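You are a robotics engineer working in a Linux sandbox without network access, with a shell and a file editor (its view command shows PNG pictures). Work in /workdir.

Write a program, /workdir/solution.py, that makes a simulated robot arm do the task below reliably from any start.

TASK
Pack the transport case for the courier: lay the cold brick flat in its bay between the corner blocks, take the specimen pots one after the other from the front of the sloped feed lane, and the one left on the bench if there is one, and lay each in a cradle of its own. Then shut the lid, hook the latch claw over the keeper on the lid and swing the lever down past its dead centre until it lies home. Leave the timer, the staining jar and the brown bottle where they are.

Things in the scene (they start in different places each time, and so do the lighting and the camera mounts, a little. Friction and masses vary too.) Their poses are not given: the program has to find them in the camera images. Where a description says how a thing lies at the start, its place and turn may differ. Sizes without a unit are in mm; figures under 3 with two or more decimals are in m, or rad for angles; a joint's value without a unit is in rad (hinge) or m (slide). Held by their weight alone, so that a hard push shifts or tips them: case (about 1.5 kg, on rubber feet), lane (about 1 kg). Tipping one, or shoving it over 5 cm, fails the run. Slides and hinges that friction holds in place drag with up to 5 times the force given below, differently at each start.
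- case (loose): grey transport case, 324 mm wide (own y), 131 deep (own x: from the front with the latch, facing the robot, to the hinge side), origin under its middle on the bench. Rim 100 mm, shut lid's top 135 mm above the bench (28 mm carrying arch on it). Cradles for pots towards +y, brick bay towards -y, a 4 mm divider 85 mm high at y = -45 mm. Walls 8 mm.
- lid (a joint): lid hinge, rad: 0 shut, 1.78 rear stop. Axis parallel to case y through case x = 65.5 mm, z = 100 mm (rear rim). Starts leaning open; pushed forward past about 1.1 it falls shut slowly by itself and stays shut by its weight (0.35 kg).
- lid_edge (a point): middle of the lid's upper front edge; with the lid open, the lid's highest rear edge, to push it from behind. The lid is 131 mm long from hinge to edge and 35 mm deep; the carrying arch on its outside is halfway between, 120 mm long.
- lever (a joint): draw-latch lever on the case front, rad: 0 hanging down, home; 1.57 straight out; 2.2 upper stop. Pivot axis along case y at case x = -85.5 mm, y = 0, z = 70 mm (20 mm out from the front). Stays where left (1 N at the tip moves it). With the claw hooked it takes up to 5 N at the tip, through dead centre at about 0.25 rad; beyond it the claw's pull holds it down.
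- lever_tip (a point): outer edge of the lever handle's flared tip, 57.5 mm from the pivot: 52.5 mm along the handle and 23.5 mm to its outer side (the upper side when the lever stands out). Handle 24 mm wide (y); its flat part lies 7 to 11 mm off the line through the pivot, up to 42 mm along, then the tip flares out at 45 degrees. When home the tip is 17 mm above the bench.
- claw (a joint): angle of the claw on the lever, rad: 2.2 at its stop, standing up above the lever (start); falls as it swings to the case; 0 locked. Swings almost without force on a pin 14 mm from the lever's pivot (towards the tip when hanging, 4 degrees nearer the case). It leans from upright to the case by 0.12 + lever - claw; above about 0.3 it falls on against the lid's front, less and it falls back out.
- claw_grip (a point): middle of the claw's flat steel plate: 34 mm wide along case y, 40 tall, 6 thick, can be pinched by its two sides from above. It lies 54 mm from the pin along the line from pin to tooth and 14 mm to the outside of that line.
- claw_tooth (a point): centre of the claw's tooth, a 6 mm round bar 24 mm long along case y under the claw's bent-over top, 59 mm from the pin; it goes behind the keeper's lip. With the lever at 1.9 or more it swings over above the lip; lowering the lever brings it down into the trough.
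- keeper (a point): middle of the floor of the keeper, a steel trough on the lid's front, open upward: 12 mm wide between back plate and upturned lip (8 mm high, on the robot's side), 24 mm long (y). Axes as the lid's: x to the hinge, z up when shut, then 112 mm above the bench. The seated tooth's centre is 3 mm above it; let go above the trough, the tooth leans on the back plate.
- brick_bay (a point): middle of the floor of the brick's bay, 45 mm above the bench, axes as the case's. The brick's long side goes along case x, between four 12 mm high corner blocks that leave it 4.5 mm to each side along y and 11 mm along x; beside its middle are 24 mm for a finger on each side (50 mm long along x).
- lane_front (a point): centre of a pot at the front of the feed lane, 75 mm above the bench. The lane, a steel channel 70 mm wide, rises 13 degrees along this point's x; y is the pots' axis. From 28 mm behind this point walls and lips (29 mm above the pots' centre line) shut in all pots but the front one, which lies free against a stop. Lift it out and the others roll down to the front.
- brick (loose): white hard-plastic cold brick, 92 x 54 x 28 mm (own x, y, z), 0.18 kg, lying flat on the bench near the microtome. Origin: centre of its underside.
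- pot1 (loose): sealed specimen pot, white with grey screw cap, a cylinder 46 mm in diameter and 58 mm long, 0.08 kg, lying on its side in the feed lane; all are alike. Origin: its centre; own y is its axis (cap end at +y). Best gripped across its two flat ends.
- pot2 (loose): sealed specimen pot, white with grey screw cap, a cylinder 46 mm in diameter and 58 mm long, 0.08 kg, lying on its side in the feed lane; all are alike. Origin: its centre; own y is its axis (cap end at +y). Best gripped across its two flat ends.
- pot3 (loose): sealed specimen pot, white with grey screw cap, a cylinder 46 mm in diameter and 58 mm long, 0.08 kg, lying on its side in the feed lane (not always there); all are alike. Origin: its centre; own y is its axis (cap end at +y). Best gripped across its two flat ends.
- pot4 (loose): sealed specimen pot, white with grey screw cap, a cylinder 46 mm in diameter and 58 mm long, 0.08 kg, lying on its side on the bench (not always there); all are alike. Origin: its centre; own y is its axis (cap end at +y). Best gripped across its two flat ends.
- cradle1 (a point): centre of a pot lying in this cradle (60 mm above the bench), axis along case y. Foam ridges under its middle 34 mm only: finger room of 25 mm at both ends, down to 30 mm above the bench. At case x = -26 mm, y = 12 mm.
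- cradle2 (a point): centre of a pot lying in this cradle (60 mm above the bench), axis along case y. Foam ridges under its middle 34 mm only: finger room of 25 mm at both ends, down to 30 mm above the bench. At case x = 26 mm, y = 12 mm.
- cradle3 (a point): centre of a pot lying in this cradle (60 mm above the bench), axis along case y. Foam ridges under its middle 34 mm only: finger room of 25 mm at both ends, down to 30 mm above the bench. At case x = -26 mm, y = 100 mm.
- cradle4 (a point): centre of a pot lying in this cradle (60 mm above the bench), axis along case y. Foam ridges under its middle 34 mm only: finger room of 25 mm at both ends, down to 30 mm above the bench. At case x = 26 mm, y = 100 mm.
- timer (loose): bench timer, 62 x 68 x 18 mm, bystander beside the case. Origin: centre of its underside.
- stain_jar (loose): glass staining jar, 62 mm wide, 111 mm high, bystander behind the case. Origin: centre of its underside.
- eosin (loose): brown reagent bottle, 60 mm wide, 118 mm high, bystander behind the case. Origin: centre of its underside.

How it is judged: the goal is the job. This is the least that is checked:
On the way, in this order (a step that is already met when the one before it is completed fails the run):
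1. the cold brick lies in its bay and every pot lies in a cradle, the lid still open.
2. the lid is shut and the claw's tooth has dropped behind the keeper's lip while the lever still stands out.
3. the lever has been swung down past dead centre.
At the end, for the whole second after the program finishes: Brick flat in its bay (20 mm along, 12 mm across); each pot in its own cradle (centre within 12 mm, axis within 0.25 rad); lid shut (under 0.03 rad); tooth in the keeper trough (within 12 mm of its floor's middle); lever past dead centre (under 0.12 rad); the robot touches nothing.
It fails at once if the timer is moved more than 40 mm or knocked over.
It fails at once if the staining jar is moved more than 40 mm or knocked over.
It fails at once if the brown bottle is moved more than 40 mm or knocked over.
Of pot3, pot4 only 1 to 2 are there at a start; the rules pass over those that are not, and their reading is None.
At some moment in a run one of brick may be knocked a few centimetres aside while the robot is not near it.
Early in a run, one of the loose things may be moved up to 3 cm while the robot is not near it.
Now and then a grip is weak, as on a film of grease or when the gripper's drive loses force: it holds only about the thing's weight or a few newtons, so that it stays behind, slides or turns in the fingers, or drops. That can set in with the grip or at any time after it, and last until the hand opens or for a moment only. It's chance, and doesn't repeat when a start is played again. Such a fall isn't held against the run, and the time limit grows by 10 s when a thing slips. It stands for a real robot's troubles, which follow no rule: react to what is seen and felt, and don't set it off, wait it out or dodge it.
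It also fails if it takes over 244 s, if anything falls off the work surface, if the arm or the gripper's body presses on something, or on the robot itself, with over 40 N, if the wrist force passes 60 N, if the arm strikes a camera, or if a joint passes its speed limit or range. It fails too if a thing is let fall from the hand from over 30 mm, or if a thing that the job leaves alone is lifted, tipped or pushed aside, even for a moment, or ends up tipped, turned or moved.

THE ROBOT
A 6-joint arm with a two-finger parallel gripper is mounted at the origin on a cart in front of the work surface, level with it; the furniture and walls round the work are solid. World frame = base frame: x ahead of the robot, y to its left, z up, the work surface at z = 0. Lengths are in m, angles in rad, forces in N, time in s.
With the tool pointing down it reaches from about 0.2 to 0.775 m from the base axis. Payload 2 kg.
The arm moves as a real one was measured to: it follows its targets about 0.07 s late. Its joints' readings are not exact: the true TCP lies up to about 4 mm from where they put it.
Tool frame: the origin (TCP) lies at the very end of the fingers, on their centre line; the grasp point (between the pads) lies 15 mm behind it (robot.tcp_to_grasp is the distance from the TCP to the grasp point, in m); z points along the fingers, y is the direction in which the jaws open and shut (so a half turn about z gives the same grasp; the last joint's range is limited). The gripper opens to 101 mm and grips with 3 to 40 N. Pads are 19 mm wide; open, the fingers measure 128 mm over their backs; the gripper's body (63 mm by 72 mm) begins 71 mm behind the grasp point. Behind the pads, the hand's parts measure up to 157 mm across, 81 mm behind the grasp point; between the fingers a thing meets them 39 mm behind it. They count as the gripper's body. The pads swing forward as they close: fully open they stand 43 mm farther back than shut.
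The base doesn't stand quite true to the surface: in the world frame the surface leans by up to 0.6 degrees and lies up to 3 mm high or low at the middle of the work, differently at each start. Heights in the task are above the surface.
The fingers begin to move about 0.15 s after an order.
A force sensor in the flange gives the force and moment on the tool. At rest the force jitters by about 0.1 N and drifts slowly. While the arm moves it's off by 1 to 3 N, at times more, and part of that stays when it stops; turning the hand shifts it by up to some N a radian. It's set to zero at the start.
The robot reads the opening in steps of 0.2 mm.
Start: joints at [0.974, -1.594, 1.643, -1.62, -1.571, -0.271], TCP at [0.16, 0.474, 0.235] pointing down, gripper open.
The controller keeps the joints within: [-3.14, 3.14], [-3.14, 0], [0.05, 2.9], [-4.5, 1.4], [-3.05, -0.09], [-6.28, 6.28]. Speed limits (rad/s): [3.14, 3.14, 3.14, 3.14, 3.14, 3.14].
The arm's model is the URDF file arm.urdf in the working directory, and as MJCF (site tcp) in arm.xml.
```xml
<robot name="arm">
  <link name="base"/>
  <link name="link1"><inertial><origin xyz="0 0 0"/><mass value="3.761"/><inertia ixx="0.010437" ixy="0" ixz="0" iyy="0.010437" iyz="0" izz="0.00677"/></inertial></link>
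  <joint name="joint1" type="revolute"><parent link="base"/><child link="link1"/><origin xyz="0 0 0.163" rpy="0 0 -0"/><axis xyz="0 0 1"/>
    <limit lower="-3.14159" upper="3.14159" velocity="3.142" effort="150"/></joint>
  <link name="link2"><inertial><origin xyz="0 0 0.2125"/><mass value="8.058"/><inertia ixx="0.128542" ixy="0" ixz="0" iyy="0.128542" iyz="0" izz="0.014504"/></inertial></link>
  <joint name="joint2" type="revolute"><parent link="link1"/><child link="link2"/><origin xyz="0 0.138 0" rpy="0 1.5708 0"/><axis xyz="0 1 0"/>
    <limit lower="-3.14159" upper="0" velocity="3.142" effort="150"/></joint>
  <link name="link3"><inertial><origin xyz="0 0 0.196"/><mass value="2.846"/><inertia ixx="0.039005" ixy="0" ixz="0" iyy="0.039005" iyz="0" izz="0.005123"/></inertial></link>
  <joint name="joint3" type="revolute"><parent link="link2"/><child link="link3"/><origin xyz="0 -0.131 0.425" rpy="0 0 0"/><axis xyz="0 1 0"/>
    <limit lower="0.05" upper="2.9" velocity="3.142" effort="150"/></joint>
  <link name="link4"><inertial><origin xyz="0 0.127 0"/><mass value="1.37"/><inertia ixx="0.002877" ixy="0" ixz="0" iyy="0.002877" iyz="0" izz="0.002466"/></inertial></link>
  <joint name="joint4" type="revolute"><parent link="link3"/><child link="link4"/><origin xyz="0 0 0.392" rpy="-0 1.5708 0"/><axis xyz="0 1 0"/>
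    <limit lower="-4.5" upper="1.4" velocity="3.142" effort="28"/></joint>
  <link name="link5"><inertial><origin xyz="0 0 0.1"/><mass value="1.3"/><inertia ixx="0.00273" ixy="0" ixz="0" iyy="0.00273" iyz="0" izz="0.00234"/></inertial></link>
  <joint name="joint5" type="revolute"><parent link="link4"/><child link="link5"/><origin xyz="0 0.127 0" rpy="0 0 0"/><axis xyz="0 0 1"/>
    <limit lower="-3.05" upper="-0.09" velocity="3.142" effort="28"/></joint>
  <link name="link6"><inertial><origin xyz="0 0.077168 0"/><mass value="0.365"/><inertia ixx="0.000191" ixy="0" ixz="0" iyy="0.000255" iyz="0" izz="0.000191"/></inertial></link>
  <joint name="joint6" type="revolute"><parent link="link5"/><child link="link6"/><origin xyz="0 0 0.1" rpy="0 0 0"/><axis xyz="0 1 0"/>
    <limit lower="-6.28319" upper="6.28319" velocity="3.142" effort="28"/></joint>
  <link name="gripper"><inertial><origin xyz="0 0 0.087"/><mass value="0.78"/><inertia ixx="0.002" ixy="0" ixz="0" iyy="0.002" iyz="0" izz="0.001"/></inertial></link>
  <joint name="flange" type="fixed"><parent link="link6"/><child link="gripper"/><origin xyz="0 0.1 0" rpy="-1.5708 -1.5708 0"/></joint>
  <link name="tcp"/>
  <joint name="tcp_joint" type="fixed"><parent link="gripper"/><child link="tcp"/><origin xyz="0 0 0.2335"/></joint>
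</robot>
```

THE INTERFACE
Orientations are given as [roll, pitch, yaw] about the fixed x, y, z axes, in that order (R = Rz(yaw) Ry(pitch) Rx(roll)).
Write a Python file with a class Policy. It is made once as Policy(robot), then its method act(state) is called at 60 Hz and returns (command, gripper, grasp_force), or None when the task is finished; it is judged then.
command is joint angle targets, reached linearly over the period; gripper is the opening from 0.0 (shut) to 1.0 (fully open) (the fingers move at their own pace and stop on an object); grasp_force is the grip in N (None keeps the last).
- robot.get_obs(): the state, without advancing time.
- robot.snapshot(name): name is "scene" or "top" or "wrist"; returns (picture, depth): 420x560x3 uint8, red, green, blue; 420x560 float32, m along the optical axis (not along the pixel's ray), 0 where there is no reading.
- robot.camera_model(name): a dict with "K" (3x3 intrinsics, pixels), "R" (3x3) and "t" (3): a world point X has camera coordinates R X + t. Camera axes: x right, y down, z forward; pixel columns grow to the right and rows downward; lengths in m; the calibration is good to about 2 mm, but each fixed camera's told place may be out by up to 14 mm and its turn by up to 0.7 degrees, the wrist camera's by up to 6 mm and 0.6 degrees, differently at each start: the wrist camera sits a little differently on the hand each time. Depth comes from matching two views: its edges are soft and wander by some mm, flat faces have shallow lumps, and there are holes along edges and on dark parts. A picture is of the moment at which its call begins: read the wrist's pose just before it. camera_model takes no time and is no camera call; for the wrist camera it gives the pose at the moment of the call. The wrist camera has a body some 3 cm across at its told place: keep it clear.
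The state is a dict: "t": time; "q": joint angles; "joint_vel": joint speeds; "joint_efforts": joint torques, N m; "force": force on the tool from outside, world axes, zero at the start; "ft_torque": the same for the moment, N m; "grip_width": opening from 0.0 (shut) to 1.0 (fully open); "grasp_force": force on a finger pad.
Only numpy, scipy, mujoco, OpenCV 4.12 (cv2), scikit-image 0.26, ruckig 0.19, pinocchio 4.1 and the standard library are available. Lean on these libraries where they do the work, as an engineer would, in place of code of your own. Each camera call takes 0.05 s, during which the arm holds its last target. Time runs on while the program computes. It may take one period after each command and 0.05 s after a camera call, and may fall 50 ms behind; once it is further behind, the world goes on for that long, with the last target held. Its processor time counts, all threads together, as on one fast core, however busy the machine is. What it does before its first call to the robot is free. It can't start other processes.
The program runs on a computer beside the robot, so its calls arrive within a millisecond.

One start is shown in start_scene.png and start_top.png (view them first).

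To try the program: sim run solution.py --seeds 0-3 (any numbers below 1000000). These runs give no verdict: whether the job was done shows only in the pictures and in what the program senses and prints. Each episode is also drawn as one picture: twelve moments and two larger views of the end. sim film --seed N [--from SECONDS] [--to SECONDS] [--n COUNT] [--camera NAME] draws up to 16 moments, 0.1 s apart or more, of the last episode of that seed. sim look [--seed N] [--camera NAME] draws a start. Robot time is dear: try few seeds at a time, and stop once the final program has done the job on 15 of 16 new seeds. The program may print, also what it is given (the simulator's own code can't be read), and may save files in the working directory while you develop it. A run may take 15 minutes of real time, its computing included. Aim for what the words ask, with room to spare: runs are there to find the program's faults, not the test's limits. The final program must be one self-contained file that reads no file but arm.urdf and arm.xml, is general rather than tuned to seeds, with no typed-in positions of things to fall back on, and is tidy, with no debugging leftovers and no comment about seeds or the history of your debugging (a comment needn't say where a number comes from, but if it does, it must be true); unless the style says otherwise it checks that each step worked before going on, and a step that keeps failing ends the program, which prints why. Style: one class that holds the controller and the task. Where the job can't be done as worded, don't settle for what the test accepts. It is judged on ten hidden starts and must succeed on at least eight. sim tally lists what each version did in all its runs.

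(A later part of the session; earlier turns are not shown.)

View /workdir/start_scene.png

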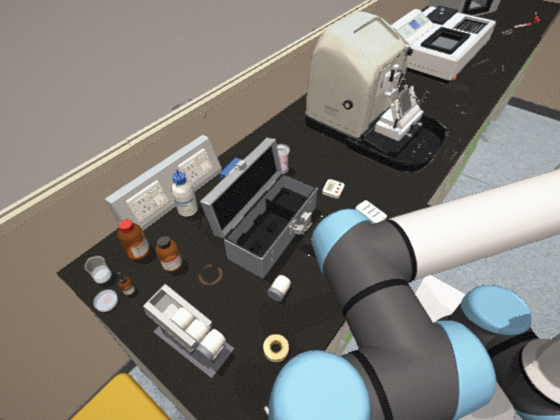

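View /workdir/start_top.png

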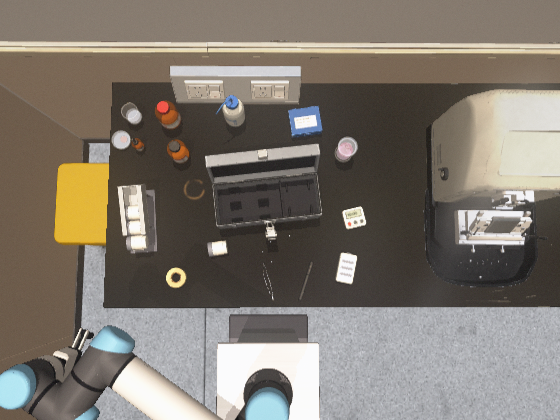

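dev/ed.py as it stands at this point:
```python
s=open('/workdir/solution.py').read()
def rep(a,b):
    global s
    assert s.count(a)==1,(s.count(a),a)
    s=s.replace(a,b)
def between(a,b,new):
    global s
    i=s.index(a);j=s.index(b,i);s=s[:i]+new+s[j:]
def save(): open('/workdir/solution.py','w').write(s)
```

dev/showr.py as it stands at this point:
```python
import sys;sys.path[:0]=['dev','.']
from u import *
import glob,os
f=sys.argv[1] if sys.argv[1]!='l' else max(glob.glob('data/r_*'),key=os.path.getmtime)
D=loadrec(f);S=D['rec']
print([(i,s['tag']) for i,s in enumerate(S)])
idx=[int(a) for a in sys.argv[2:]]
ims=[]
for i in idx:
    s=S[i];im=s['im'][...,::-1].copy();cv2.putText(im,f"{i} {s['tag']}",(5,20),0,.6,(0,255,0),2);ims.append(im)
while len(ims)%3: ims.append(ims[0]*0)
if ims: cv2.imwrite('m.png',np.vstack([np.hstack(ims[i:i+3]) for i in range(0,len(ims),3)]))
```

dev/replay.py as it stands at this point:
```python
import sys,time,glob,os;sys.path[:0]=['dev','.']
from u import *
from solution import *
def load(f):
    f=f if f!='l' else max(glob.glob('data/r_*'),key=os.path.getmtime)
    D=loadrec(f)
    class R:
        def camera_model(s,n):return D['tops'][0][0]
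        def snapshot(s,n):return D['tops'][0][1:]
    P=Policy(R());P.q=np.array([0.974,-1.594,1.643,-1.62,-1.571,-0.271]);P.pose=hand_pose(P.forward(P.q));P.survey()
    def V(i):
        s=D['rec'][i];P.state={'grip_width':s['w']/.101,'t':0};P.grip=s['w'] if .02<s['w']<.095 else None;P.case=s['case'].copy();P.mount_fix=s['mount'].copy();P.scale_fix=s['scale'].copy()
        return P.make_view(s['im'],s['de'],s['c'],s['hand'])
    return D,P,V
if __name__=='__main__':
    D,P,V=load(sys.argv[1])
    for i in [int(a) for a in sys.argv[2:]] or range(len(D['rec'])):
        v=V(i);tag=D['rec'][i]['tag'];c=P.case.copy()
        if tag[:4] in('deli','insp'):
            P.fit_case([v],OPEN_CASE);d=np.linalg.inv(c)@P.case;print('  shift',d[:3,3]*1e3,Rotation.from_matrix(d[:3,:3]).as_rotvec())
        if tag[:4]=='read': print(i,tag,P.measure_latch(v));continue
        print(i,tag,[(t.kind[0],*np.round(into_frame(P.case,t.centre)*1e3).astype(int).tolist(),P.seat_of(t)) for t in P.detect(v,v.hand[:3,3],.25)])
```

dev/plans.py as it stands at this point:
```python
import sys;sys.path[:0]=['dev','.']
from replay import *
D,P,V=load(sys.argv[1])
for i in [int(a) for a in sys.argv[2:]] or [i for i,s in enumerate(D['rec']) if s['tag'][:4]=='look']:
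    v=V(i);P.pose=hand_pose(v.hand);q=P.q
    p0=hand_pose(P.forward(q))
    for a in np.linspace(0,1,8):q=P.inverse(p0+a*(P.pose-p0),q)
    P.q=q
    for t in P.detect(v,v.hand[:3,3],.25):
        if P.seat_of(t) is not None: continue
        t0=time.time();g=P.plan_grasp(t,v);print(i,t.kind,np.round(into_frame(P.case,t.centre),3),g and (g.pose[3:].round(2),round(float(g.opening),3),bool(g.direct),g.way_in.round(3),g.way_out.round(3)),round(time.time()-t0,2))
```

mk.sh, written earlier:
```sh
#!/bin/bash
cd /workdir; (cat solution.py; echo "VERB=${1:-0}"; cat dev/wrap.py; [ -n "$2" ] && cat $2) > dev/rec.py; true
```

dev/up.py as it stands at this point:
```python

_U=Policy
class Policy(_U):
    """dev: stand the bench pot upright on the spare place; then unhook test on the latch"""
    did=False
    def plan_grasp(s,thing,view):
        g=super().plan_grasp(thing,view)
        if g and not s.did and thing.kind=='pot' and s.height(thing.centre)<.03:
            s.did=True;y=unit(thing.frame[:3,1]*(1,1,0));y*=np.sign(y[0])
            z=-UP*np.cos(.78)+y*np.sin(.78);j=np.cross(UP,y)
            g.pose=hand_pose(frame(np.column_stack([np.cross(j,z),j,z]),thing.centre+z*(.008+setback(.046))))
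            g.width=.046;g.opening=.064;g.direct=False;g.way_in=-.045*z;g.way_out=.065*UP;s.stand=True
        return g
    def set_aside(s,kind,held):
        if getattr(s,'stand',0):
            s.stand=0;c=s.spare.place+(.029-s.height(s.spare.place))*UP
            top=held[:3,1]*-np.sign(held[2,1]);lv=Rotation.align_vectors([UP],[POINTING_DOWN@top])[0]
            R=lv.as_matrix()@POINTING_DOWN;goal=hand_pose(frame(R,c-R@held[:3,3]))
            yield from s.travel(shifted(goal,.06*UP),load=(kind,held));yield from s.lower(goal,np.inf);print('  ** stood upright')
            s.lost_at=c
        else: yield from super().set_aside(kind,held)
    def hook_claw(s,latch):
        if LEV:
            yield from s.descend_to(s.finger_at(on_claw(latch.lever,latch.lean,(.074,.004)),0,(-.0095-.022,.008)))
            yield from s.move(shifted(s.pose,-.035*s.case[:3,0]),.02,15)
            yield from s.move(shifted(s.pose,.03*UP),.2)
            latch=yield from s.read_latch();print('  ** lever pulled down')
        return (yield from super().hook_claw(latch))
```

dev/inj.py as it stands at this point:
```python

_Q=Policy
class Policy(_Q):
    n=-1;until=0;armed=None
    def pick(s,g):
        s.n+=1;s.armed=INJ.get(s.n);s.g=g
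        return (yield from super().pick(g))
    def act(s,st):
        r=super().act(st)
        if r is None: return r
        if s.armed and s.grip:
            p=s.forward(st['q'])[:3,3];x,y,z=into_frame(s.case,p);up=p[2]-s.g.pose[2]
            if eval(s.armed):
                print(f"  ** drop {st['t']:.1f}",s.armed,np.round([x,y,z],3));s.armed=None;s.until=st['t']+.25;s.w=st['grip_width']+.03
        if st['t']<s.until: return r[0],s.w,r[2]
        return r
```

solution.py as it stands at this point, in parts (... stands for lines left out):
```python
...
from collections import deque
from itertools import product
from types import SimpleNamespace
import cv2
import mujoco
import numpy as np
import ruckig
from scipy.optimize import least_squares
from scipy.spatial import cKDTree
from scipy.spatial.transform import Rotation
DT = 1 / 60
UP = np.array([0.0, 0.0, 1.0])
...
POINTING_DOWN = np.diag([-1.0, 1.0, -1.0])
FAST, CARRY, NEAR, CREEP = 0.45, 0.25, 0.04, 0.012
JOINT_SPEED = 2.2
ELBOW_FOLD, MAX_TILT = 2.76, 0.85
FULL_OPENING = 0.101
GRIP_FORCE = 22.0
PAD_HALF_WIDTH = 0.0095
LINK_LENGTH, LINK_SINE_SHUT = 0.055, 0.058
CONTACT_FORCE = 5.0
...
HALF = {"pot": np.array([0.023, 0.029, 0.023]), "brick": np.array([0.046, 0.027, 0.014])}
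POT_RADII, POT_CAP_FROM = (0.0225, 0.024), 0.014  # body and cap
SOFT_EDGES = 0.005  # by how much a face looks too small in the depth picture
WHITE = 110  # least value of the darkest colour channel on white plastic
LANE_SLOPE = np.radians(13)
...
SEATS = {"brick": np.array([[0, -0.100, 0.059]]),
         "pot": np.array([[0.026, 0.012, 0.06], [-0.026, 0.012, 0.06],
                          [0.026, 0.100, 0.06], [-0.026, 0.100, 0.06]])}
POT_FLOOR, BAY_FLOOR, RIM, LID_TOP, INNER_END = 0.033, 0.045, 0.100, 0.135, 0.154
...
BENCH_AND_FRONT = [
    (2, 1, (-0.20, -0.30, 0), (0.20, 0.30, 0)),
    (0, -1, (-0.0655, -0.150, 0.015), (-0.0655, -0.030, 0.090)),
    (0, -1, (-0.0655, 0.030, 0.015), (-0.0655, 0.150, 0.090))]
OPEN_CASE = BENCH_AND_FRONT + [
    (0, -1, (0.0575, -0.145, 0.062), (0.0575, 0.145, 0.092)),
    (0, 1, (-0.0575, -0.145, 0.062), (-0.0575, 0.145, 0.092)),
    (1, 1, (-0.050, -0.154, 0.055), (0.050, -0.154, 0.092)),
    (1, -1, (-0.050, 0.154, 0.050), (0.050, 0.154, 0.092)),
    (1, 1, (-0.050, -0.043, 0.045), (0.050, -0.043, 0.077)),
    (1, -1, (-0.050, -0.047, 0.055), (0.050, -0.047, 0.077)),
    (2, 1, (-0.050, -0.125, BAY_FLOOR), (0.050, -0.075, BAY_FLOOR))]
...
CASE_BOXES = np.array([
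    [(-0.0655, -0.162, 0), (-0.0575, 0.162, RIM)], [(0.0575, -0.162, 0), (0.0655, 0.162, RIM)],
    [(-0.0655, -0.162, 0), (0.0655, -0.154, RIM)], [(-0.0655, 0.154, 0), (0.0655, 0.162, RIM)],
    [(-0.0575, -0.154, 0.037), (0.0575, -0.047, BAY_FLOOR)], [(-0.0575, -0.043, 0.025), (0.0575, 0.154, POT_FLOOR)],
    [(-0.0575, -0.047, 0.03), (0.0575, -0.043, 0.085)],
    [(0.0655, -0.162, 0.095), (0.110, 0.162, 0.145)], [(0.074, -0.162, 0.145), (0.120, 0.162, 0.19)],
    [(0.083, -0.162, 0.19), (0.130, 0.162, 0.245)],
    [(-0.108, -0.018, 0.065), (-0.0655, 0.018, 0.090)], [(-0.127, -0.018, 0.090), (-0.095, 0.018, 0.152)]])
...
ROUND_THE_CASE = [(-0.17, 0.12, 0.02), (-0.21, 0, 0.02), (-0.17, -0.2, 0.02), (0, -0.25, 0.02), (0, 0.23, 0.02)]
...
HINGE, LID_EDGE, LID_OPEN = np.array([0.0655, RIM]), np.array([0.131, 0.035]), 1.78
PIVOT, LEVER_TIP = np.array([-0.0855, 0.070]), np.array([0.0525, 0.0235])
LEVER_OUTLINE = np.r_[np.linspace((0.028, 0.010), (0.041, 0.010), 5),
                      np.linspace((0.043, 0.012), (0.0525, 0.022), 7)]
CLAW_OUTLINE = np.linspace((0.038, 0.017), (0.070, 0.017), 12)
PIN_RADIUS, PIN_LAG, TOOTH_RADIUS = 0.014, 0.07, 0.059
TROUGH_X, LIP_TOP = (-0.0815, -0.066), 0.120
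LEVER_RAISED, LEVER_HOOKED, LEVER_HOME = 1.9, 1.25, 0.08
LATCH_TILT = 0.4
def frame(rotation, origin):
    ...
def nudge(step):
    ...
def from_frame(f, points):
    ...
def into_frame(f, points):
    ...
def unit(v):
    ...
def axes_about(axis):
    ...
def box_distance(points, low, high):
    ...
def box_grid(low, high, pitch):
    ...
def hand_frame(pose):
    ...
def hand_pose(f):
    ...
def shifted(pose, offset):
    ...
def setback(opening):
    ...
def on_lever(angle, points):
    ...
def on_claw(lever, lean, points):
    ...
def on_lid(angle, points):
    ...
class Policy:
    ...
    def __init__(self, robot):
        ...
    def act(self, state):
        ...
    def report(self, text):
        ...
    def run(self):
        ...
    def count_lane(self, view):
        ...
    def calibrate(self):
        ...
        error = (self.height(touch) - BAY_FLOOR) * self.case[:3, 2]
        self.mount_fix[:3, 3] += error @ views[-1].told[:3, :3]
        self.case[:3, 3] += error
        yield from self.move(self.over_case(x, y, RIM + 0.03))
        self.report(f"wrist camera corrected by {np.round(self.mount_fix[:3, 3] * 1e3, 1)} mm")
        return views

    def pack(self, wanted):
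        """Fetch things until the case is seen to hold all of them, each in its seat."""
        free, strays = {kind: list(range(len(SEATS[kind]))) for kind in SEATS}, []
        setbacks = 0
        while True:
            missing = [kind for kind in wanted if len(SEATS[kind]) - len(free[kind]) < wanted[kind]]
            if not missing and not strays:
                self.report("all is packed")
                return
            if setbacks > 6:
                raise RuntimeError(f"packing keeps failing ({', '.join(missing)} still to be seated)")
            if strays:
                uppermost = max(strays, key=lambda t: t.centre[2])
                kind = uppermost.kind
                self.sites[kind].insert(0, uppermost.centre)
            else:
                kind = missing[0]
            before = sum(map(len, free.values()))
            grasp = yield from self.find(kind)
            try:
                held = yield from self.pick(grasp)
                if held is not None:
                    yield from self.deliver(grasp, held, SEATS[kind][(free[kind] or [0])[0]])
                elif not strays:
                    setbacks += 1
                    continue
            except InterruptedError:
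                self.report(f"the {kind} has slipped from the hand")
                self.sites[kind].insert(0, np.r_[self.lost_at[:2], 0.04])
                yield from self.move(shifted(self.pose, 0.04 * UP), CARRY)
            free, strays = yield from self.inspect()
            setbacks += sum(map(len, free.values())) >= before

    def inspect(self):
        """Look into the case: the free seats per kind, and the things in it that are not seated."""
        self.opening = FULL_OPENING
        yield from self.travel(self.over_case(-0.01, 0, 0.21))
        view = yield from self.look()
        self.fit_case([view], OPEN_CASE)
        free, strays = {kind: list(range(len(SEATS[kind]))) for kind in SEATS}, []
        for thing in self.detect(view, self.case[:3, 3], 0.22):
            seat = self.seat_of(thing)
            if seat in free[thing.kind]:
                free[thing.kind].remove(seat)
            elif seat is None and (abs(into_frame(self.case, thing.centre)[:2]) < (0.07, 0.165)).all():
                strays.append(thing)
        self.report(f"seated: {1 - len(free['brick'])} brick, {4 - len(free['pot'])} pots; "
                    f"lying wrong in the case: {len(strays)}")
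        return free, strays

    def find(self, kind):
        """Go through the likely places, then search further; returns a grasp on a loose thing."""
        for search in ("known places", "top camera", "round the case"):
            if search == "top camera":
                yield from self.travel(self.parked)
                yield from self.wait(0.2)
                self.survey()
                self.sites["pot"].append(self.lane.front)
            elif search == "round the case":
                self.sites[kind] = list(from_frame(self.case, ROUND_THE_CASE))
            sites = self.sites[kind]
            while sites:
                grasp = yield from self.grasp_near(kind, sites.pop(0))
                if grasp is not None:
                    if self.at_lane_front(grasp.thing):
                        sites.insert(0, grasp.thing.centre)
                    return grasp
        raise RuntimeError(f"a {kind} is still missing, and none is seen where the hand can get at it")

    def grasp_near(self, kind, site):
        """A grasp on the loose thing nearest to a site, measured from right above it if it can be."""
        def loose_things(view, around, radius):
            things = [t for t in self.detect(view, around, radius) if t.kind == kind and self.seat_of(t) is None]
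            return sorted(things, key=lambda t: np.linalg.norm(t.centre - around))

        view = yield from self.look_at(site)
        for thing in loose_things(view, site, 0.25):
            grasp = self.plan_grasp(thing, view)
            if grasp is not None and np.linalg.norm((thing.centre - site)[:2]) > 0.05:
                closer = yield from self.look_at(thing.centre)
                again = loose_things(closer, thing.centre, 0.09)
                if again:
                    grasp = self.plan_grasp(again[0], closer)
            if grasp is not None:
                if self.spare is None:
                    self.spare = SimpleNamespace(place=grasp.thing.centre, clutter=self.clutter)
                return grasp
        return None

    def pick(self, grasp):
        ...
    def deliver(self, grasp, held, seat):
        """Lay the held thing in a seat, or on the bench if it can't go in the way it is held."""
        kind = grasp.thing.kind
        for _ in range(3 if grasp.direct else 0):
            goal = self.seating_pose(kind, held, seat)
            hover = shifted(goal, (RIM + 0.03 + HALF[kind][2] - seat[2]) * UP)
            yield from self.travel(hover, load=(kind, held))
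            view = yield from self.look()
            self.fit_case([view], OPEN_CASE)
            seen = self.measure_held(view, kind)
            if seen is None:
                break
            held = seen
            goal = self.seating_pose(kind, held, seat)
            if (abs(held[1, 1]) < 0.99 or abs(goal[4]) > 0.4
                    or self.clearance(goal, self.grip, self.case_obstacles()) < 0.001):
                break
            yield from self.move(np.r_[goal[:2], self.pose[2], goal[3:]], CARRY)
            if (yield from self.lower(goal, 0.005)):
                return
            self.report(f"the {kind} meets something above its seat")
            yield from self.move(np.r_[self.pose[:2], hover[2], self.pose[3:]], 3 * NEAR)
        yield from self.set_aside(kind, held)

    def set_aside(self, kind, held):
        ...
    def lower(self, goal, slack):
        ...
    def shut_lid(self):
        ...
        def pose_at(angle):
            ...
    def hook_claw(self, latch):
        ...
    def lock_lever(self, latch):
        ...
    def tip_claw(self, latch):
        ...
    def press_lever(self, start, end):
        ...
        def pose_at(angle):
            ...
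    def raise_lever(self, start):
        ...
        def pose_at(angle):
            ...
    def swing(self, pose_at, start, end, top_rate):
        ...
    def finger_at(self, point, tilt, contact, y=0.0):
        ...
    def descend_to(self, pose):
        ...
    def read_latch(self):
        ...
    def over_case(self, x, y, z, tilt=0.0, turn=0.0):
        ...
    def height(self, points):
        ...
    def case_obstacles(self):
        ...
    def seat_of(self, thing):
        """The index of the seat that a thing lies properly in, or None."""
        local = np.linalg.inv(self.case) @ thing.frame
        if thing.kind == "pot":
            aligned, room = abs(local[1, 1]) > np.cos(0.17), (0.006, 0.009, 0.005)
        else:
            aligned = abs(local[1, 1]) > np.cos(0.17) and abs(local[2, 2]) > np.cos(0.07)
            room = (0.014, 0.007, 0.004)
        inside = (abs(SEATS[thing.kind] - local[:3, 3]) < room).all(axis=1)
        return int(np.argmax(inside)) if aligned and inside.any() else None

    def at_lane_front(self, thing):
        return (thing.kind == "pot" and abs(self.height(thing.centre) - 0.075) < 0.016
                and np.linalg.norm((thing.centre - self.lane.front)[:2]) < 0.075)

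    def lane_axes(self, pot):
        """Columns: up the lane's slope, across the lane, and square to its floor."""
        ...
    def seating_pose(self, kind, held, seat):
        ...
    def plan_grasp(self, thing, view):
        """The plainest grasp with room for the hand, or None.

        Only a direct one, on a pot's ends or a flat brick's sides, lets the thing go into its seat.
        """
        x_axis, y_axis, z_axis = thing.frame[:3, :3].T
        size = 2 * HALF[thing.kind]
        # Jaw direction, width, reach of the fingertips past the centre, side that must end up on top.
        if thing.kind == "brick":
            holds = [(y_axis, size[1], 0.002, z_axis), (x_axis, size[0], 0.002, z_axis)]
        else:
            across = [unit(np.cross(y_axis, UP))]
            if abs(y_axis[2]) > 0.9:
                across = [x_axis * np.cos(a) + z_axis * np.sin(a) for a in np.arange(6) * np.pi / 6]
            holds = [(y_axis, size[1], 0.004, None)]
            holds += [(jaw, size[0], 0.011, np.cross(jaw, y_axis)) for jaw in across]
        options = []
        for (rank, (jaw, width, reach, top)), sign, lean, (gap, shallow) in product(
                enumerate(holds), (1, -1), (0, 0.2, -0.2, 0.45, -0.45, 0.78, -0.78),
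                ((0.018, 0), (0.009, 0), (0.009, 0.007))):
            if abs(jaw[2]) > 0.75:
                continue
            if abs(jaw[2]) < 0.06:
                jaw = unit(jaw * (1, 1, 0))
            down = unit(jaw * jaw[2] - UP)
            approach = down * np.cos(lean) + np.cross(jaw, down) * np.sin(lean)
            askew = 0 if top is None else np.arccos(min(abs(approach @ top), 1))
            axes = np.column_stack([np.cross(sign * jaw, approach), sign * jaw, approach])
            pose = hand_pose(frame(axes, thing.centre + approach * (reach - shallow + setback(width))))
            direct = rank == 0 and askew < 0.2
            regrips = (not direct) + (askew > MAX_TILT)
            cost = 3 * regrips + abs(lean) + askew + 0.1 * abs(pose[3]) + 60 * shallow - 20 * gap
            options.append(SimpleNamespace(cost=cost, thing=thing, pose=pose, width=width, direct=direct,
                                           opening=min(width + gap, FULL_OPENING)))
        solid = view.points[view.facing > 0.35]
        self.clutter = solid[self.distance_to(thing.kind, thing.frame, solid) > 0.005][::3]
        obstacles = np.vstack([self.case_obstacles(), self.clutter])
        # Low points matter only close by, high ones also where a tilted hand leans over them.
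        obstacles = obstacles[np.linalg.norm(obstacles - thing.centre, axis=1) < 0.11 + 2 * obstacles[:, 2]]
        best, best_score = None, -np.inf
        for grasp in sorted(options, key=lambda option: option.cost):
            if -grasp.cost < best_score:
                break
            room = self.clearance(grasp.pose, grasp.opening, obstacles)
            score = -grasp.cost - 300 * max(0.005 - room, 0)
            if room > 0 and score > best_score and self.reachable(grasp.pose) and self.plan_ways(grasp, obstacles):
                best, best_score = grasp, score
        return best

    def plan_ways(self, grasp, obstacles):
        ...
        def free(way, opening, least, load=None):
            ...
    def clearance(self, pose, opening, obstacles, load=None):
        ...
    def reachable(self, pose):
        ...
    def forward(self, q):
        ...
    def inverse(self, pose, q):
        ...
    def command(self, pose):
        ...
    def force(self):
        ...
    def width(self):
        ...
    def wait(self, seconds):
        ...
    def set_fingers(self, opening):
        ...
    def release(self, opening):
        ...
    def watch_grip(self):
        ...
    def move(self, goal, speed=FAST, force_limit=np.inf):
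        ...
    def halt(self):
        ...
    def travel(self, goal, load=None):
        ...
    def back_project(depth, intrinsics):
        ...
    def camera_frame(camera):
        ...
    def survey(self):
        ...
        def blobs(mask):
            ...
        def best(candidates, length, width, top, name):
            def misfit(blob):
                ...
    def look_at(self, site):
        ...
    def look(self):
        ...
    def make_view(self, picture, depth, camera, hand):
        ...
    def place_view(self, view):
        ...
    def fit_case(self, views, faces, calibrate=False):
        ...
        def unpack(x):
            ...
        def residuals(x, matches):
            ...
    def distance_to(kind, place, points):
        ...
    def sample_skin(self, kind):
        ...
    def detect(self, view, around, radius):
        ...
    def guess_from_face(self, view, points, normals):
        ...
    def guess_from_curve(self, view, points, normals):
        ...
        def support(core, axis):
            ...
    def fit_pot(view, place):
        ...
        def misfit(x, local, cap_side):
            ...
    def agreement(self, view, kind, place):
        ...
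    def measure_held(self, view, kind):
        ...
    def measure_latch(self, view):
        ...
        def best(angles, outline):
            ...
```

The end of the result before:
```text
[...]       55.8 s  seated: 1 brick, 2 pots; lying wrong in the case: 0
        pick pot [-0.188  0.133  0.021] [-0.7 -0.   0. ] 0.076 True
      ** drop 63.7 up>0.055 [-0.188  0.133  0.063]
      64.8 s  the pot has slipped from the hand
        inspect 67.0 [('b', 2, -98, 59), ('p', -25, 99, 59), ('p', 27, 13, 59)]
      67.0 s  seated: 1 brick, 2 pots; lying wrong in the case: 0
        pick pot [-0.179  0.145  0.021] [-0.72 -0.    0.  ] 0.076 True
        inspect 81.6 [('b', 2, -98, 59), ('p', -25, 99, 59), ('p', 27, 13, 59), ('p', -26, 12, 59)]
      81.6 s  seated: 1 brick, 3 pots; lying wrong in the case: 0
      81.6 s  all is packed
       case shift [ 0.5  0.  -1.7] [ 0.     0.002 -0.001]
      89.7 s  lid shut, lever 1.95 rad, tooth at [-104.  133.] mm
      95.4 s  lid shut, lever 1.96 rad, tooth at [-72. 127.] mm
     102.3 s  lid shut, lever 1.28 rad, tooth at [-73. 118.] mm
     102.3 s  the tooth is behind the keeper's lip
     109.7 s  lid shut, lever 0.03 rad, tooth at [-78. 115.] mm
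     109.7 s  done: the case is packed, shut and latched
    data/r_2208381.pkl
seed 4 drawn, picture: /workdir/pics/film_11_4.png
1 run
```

```bash
cd /workdir; cat > dev/ed12.py <<'E'
from ed import *
between('''    def pack(self''','''    def find(self''','''    def pack(self, wanted):
        """Fetch things until the case is seen to hold all of them, each in its seat."""
        taken, strays = {kind: set() for kind in SEATS}, []
        setbacks = 0
        while True:
            missing = [kind for kind in wanted if len(taken[kind]) < wanted[kind]]
            if not missing and not strays:
                self.report("all is packed")
                return
            if setbacks > 6:
                raise RuntimeError("packing keeps failing")
            if strays:
                uppermost = max(strays, key=lambda t: t.centre[2])
                kind = uppermost.kind
                self.sites[kind].insert(0, uppermost.centre)
            else:
                kind = missing[0]
            seat = SEATS[kind][min(set(range(len(SEATS[kind]))) - taken[kind], default=0)]
            seated = sum(map(len, taken.values()))
            grasp = yield from self.find(kind)
            try:
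                held = yield from self.pick(grasp)
                if held is not None:
                    yield from self.deliver(grasp, held, seat)
                elif not strays:
                    setbacks += 1
                    continue
            except InterruptedError:
                self.report(f"the {kind} has slipped from the hand")
                self.sites[kind].insert(0, np.r_[self.lost_at[:2], 0.04])
                yield from self.move(shifted(self.pose, 0.04 * UP), CARRY)
            taken, strays = yield from self.inspect(seated + max(len(strays), 1))
            setbacks += sum(map(len, taken.values())) <= seated

    def inspect(self, expected):
        """Look into the case, from a second place too if it seems to hold fewer things than expected.

        Returns the seats that are taken, per kind, and the things in the case that are not seated.
        """
        self.opening = FULL_OPENING
        things = []
        for x, z in ((-0.01, 0.21), (0.04, 0.27)):
            yield from self.travel(self.over_case(x, 0, z))
            view = yield from self.look()
            self.fit_case([view], OPEN_CASE)
            things += [thing for thing in self.detect(view, self.case[:3, 3], 0.22)
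                       if (abs(into_frame(self.case, thing.centre)[:2]) < (0.07, 0.165)).all()
                       and all(np.linalg.norm(thing.centre - known.centre) > 0.025 for known in things)]
            if len(things) >= expected:
                break
        taken = {kind: {self.seat_of(t) for t in things if t.kind == kind} - {None} for kind in SEATS}
        strays = [thing for thing in things if self.seat_of(thing) is None]
        self.report(f"seated: {len(taken['brick'])} brick, {len(taken['pot'])} pots; "
                    f"lying wrong in the case: {len(strays)}")
        return taken, strays

''')
save()
E
python3 dev/ed12.py
python3 - <<'E'
s=open('dev/up.py').read()
s=s.replace('''    def plan_grasp(s,thing,view):
        g=super().plan_grasp(thing,view)
''','''    def pick(s,g):
        thing=g.thing
''').replace('''        return g
''','''        return (yield from super().pick(g))
''')
a=s.index("            yield from s.descend_to");b=s.index("            yield from s.move(shifted(s.pose,.03*UP)")
s=s[:a]+'''            f=lambda a:s.finger_at(on_claw(a,a-2.08,(.070,-.003)),-.1-.5*(2.1-a),(-.0095,.008))
            yield from s.move(shifted(s.pose,.025*UP),.2)
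            yield from s.descend_to(f(latch.lever+.05));yield from s.swing(f,latch.lever+.05,1.4,.4)
'''+s[b:]
open('dev/up.py','w').write(s)
E
(echo 'LEV=1'; cat dev/up.py) > dev/i1.py; dev/mk.sh 0 dev/i1.py; cp dev/rec.py dev/recA.py
(echo 'INJ={0:"up>0.1",2:"y<0.26",4:"y<0.21",6:"y<0.16 and z>0.12"}'; cat dev/inj.py) > dev/i1.py; dev/mk.sh 0 dev/i1.py; cp dev/rec.py dev/recB.py
sim run dev/recA.py --seeds 2 > a.log & sim run dev/recB.py --seeds 3 > b.log; wait; cat a.log b.log | grep -v "held (\|contact.*0.012$"
```

```text
seed 2: ran (167.42 s, 3.44 s of it while the program computed)
  peaks (forces smoothed over 0.04 s; joint_speed as a share of its limit): {'wrist_N': 11.58, 'joint_speed': 0.7}
  printed:
       case [ 0.559 -0.067  0.001] -0.091 [0.9985 0.9985 0.9966]
      14.6 s  wrist camera corrected by [-2.7 -4.  -1.9] mm
      14.6 s  pots: 2 in the lane, 1 on the bench
        pick brick [-0.141 -0.252  0.014] [-0.5 -0.   0. ] 0.072 True
        inspect 29.9 [('b', 2, -97, 59)]
      29.9 s  seated: 1 brick, 0 pots; lying wrong in the case: 0
        pick pot [-0.15   0.447  0.074] [ 0.12 -0.    0.  ] 0.076 True
        inspect 45.3 [('b', 11, -103, 59), ('p', 27, 12, 59)]
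      45.3 s  seated: 1 brick, 1 pots; lying wrong in the case: 0
        pick pot [-0.149  0.447  0.074] [ 0.13 -0.    0.  ] 0.076 True
        inspect 60.1 [('b', 10, -103, 59), ('p', -25, 12, 59), ('p', 27, 12, 59)]
      60.1 s  seated: 1 brick, 2 pots; lying wrong in the case: 0
        pick pot [-0.144  0.232  0.021] [-1.    0.78 -0.  ] 0.064 False
        held None 0.0454
      ** stood upright
        inspect 78.1 [('b', 11, -103, 59), ('p', -25, 12, 59), ('p', 27, 12, 59)]
        inspect 79.5 [('b', 11, -104, 59), ('p', 26, 12, 59), ('p', -26, 13, 59)]
      79.5 s  seated: 1 brick, 2 pots; lying wrong in the case: 0
        pick pot [-0.141 -0.251  0.029] [ 0. -0.  0.] 0.064 False
      91.0 s  laying the pot on the bench for a new grip
        inspect 98.0 [('b', 11, -103, 59), ('p', -25, 12, 58), ('p', 27, 12, 59)]
        inspect 99.4 [('b', 11, -104, 59), ('p', -26, 14, 59), ('p', 26, 12, 59)]
      99.4 s  seated: 1 brick, 2 pots; lying wrong in the case: 0
        pick pot [-0.141 -0.249  0.029] [ 0. -0.  0.] 0.064 False
     105.7 s  laying the pot on the bench for a new grip
        inspect 112.7 [('b', 10, -104, 59), ('p', -25, 12, 58), ('p', 27, 12, 59)]
        inspect 114.2 [('b', 11, -104, 59), ('p', -26, 13, 59), ('p', 26, 12, 58)]
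     114.2 s  seated: 1 brick, 2 pots; lying wrong in the case: 0
        pick pot [-0.141 -0.25   0.028] [ 0. -0.  0.] 0.064 False
     120.5 s  laying the pot on the bench for a new grip
        inspect 127.5 [('b', 11, -103, 59), ('p', -25, 12, 58), ('p', 27, 12, 59)]
        inspect 128.9 [('b', 11, -105, 59), ('p', 26, 12, 58), ('p', -26, 13, 59)]
     128.9 s  seated: 1 brick, 2 pots; lying wrong in the case: 0
        pick pot [-0.141 -0.251  0.029] [ 0. -0.  0.] 0.064 False
     135.3 s  laying the pot on the bench for a new grip
        inspect 142.5 [('b', 11, -103, 59), ('p', -25, 13, 59), ('p', 27, 12, 59)]
        inspect 143.9 [('b', 11, -104, 59), ('p', -26, 14, 59), ('p', 26, 11, 59)]
     143.9 s  seated: 1 brick, 2 pots; lying wrong in the case: 0
        pick pot [-0.141 -0.249  0.029] [ 0. -0.  0.] 0.064 False
     150.2 s  laying the pot on the bench for a new grip
        inspect 157.2 [('b', 11, -103, 59), ('p', -26, 12, 59), ('p', 26, 12, 59)]
        inspect 158.6 [('b', 11, -104, 59), ('p', -26, 12, 58), ('p', 26, 12, 59)]
     158.6 s  seated: 1 brick, 2 pots; lying wrong in the case: 0
        pick pot [-0.141 -0.25   0.028] [ 0. -0.  0.] 0.064 False
     165.0 s  no proper grip on the pot
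     166.1 s  stopped: packing keeps failing
    data/r_2210959.pkl
seed 2 drawn, picture: /workdir/pics/film_12_2.png
1 run
seed 3: ran (192.55 s, 7.92 s of it while the program computed)
  peaks (forces smoothed over 0.04 s; joint_speed as a share of its limit): {'wrist_N': 23.5, 'joint_speed': 0.7}
  printed:
       case [0.581 0.027 0.002] 0.024 [1.0014 1.0014 1.0002]
      14.6 s  wrist camera corrected by [-2.8  0.   2.2] mm
      14.6 s  pots: 3 in the lane, 1 on the bench
        pick brick [-0.13  -0.324  0.014] [-0.4 -0.   0. ] 0.072 True
      ** drop 22.4 up>0.1 [-0.129 -0.323  0.107]
      23.5 s  the brick has slipped from the hand
        inspect 25.7 []
        inspect 27.1 []
      27.1 s  seated: 0 brick, 0 pots; lying wrong in the case: 0
        pick brick [-0.128 -0.3    0.014] [-0.37 -0.    0.  ] 0.072 True
        inspect 41.9 [('b', -10, -102, 59)]
      41.9 s  seated: 1 brick, 0 pots; lying wrong in the case: 0
        pick pot [-0.116  0.311  0.073] [-0.05 -0.    0.  ] 0.076 True
      ** drop 48.9 y<0.26 [-0.102  0.26   0.16 ]
      50.0 s  the pot has slipped from the hand
        inspect 51.8 [('b', -9, -101, 59), ('p', -70, 204, 21)]
        inspect 53.3 [('b', -11, -101, 59), ('p', -70, 204, 21)]
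      53.3 s  seated: 1 brick, 0 pots; lying wrong in the case: 0
        pick pot [-0.069  0.205  0.02 ] [0.02 0.78 0.  ] 0.067 True
        held None 0.0577
        inspect 69.5 [('b', -10, -102, 59), ('p', 26, 11, 58)]
      69.5 s  seated: 1 brick, 1 pots; lying wrong in the case: 0
        pick pot [-0.117  0.311  0.073] [-0.06 -0.    0.  ] 0.076 True
      ** drop 76.7 y<0.21 [-0.095  0.209  0.14 ]
      77.7 s  the pot has slipped from the hand
        inspect 79.5 [('b', -9, -102, 59), ('p', 26, 11, 58)]
        inspect 80.9 [('b', -10, -102, 59), ('p', 27, 13, 59)]
      80.9 s  seated: 1 brick, 1 pots; lying wrong in the case: 0
        pick pot [-0.118  0.307  0.072] [-0.05 -0.    0.  ] 0.076 True
        inspect 96.2 [('b', -11, -102, 59), ('p', 26, 12, 58), ('p', -26, 12, 59)]
      96.2 s  seated: 1 brick, 2 pots; lying wrong in the case: 0
        pick pot [-0.179  0.233  0.021] [-0.55 -0.    0.  ] 0.076 True
      ** drop 105.6 y<0.16 and z>0.12 [-0.065  0.159  0.16 ]
     106.6 s  the pot has slipped from the hand
        inspect 108.4 [('b', -10, -101, 59), ('p', -26, -7, 58), ('p', 26, 9, 58), ('p', -21, 63, 56)]
     108.4 s  seated: 1 brick, 1 pots; lying wrong in the case: 2
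        pick pot [-0.222  0.103  0.02 ] [-0.4 -0.   0. ] 0.076 True
        contact 124.5 short by [-0.1  0.  40.4] 0.04
     124.5 s  the pot meets something above its seat
        contact 127.1 short by [-0.1  0.  40.4] 0.04
     127.1 s  the pot meets something above its seat
        contact 129.7 short by [ 0.1 -0.1 39.9] 0.04
     129.7 s  the pot meets something above its seat
     130.3 s  laying the pot on the bench for a new grip
        inspect 138.6 [('b', -11, -102, 59), ('p', 26, 9, 58), ('p', -26, -9, 58), ('p', -20, 63, 56)]
     138.6 s  seated: 1 brick, 1 pots; lying wrong in the case: 2
        pick pot [-0.13  -0.324  0.022] [-0.03 -0.    0.  ] 0.076 True
        contact 151.0 short by [-0.1  0.  40.4] 0.04
     151.0 s  the pot meets something above its seat
        contact 153.6 short by [-0.1  0.  40.4] 0.04
     153.6 s  the pot meets something above its seat
        contact 156.1 short by [-0.1  0.  40.4] 0.04
     156.1 s  the pot meets something above its seat
     156.8 s  laying the pot on the bench for a new grip
        inspect 165.0 [('b', -9, -101, 59), ('p', 26, 8, 58), ('p', -26, -10, 58), ('p', -20, 63, 56)]
     165.0 s  seated: 1 brick, 1 pots; lying wrong in the case: 2
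        pick pot [-0.129 -0.324  0.022] [ 0. -0.  0.] 0.076 True
        contact 176.9 short by [ 0.1 -0.1 39.9] 0.04
     176.9 s  the pot meets something above its seat
        contact 179.5 short by [ 0.  -0.1 39.9] 0.04
     179.5 s  the pot meets something above its seat
        contact 182.2 short by [ 0.1 -0.1 40. ] 0.04
     182.2 s  the pot meets something above its seat
     182.8 s  laying the pot on the bench for a new grip
        inspect 191.1 [('b', -9, -101, 59), ('p', 26, 8, 58), ('p', -26, -10, 58), ('p', -21, 63, 56)]
     191.1 s  seated: 1 brick, 1 pots; lying wrong in the case: 2
     191.1 s  stopped: packing keeps failing
    data/r_2211477.pkl
seed 3 drawn, picture: /workdir/pics/film_13_3.png
1 run
```

```bash
cd /workdir; python3 dev/showr.py data/r_2210959.pkl | tr ')' '\n' | sed -n 18,34p | tr '\n' ' '; python3 - <<'E'
import sys;sys.path[:0]=['dev','.']
from replay import *
D,P,V=load('data/r_2210959.pkl')
i=[k for k,s in enumerate(D['rec']) if s['tag'].startswith('look') and float(s['tag'].split()[1])>83][0]
i=[k for k,s in enumerate(D['rec']) if s['tag'].startswith('pick') and float(s['tag'].split()[1])>85][0]-1
v=V(i);P.pose=hand_pose(v.hand);q=P.q;p0=hand_pose(P.forward(q))
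for a in np.linspace(0,1,8):q=P.inverse(p0+a*(P.pose-p0),q)
P.q=q
t=[t for t in P.detect(v,v.hand[:3,3],.1)][0];print(i,t.frame)
c=P.clearance;n=[0]
def cl(pose,op,ob,load=None):
    r=c(pose,op,ob,load);n[0]+=1
    if n[0]<14:
        T=into_frame(hand_frame(pose),ob);k=np.argmin(box_distance(T,np.array([-.0095,-op/2-.0135,-1]),np.array([.0095,op/2+.0135,-setback(op)])))
        print(pose,round(op,3),round(r,4),load is not None,into_frame(t.frame,ob[k]))
    return r
P.clearance=cl
g=P.plan_grasp(t,v);print(g.pose)
for k,s in enumerate(D['rec']):
    if s['tag'].startswith('pick') and 60<float(s['tag'].split()[1])<70: print(k)
E
```

```text
, (17, 'inspect 60.1' , (18, 'look_at 62.0' , (19, 'look_at 63.3' , (20, 'pick 68.0' , (21, 'inspect 78.1' , (22, 'inspect 79.5' , (23, 'look_at 81.0' , (24, 'look_at 86.2' , (25, 'pick 90.2' , (26, 'inspect 98.0' , (27, 'inspect 99.4' , (28, 'look_at 100.9' , (29, 'pick 104.9' , (30, 'inspect 112.7' , (31, 'inspect 114.2' , (32, 'look_at 115.7' , (33, 'pick 119.7' 24 [[-0.     -0.0102  0.9999  0.3962]
 [ 0.9997 -0.0224 -0.0002 -0.3054]
 [ 0.0224  0.9997  0.0101  0.0278]
 [ 0.      0.      0.      1.    ]]
[ 0.3962 -0.3054  0.0102  0.     -0.      0.    ] 0.064 0.0226 False [-0.0352 -0.0258  0.0161]
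[ 0.3962 -0.3054  0.0252  0.     -0.      0.    ] 0.064 0.0371 False [-0.0352 -0.0258  0.0161]
[ 0.3962 -0.3054  0.0402  0.     -0.      0.    ] 0.064 0.0519 False [-0.0352 -0.0258  0.0161]
[ 0.3962 -0.3054  0.0552  0.     -0.      0.    ] 0.064 0.0668 False [-0.0352 -0.0258  0.0161]
[ 0.3962 -0.3054  0.0802  0.     -0.      0.    ] 0.064 0.0817 False [0.0831 0.0696 0.0835]
[ 0.3962 -0.3054  0.1052  0.     -0.      0.    ] 0.064 0.0836 False [0.0831 0.0696 0.0835]
[ 0.3962 -0.3054  0.1302  0.     -0.      0.    ] 0.064 0.0922 False [0.0831 0.0696 0.0835]
[ 0.3962 -0.3054  0.1552  0.     -0.      0.    ] 0.064 0.1062 False [0.0831 0.0696 0.0835]
[ 0.3962 -0.3054  0.1802  0.     -0.      0.    ] 0.064 0.1266 False [0.0831 0.0696 0.0835]
[ 0.3962 -0.3054  0.0319  0.     -0.      0.    ] 0.046 0.0214 True [-0.0352 -0.0258  0.0161]
[ 0.3962 -0.3054  0.0536  0.     -0.      0.    ] 0.046 0.0428 True [-0.0352 -0.0258  0.0161]
[ 0.3962 -0.3054  0.0752  0.     -0.      0.    ] 0.046 0.064 True [-0.0352 -0.0258  0.0161]
[ 0.3962 -0.3054  0.1002  0.     -0.      0.    ] 0.046 0.0863 True [0.0831 0.0696 0.0835]
[ 0.3962 -0.3054  0.0102  0.     -0.      0.    ]
20
```

```bash
cd /workdir; cat > dev/ed13.py <<'E'
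from ed import *
rep('regrips = (not direct) + (askew > MAX_TILT)','regrips = 0 if direct else 1 if askew < MAX_TILT else 2')
between('''            if strays:
                uppermost''','''            try:''','''            grasp = yield from (self.find_stray(strays) if strays else self.find(missing[0]))
            kind = grasp.thing.kind
            others = [t for t in strays if np.linalg.norm(t.centre - grasp.thing.centre) > 0.02]
            seat = self.free_seat(kind, taken[kind], others)
            seated = sum(map(len, taken.values()))
''')
rep('''    def grasp_near(self, kind, site):''','''    def find_stray(self, strays):
        """A grasp on one of the things that lie wrong in the case, the uppermost first."""
        for stray in sorted(strays, key=lambda t: -t.centre[2]):
            grasp = yield from self.grasp_near(stray.kind, stray.centre, 0.06)
            if grasp is not None:
                return grasp
        raise RuntimeError(f"a {strays[0].kind} lies wrong in the case, with no room for the fingers beside it")

    def grasp_near(self, kind, site, radius=0.25):''')
rep('''        def loose_things(view, around, radius):
            things = [t for t in self.detect(view, around, radius) if t.kind == kind and self.seat_of(t) is None]
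''','''        def loose_things(view, around, within):
            things = [t for t in self.detect(view, around, within + 0.05) if t.kind == kind
                      and self.seat_of(t) is None and np.linalg.norm((t.centre - around)[:2]) < within]
''')
rep('loose_things(view, site, 0.25)','loose_things(view, site, radius)')
rep('loose_things(closer, thing.centre, 0.09)','loose_things(closer, thing.centre, 0.05)')
rep('range(3 if grasp.direct else 0)','range(2 if grasp.direct and seat is not None else 0)')
rep('''    def at_lane_front(''','''    def free_seat(self, kind, taken, strays):
        """The first seat that is empty and has room for the thing and the fingers, or None."""
        in_the_way = [into_frame(self.case, from_frame(t.frame, self.skin[t.kind][0])) for t in strays]
        room = HALF[kind] + (0, 0.018, 0.1)
        for index, seat in enumerate(SEATS[kind]):
            if index not in taken and not any((abs(points - seat) < room).all(axis=1).any() for points in in_the_way):
                return seat
        return None

    def at_lane_front(''')
rep('(0.006, 0.009, 0.005)','(0.006, 0.010, 0.005)')
save()
E
python3 dev/ed13.py; python3 dev/plans.py data/r_2210959.pkl 24; python3 dev/showr.py data/r_2211477.pkl | tr ')' '\n' | grep pick | tr '\n' ' '; python3 dev/showr.py data/r_2210959.pkl 20 25 >/dev/null; python3 - <<'E'
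import sys;sys.path[:0]=['dev','.']
from replay import *
for f,i in (('data/r_2210959.pkl',20),('data/r_2211477.pkl',None)):
    D,P,V=load(f)
    if i is None: i=[k for k,s in enumerate(D['rec']) if s['tag'].startswith('pick') and 55<float(s['tag'].split()[1])<65][0]
    a=P.agreement
    def b(v,k,p):
        r=a(v,k,p);h=np.linalg.inv(v.hand)@p;print('   ',k,np.round(h[:3,3]*1e3),np.round(h[:3,1],2),round(r,2));return r
    P.agreement=b
    v=V(i);print(i,P.measure_held(v,'pot'),(v.pale[np.linalg.norm(v.points-v.hand[:3,3],axis=1)<.035]).mean())
    cv2.imwrite(f'h{i}.png',D['rec'][i]['im'][...,::-1])
cv2.imwrite('m.png',np.hstack([cv2.imread('h20.png'),cv2.imread(f'h{i}.png')]))
E
```

View /workdir/m.png

```text
24 pot [-0.141 -0.251  0.029] (array([ 0.  , -0.78,  0.  ]), 0.064, False, array([ 0.032, -0.   ,  0.032]), array([0.   , 0.   , 0.065])) 0.15
, (7, 'pick 21.3' , (11, 'pick 32.9' , (15, 'pick 47.1' , (20, 'pick 60.6' , (24, 'pick 74.8' , (29, 'pick 87.6' , (34, 'pick 103.2' , (41, 'pick 119.3' , (48, 'pick 146.0' , (55, 'pick 171.9'     pot [  2.  -0. -20.] [-0.67 -0.22 -0.71] 0
    pot [ -2.  -3. -24.] [-0.31  0.9  -0.32] 0
    pot [  6.   2. -15.] [-0.21  0.95 -0.21] 0
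    pot [ 11.   0. -27.] [-0.99  0.11  0.08] 0
    pot [ -3.  -0. -14.] [ 0.71  0.02 -0.71] 0.0
20 None 33.28080229226361
    pot [ 53.  -1. -42.] [ 0.28 -0.92 -0.27] 0.69
    pot [-1. -0. -6.] [ 0.01  1.   -0.01] 0.56
    pot [-45.  89. -55.] [-0.71 -0.07  0.7 ] 0
    pot [-45.  89. -55.] [-0.71 -0.07  0.7 ] 0
    brick [-48. 113. -52.] [-0.79 -0.08  0.61] 0.01
20 None 223.78936017253776
```

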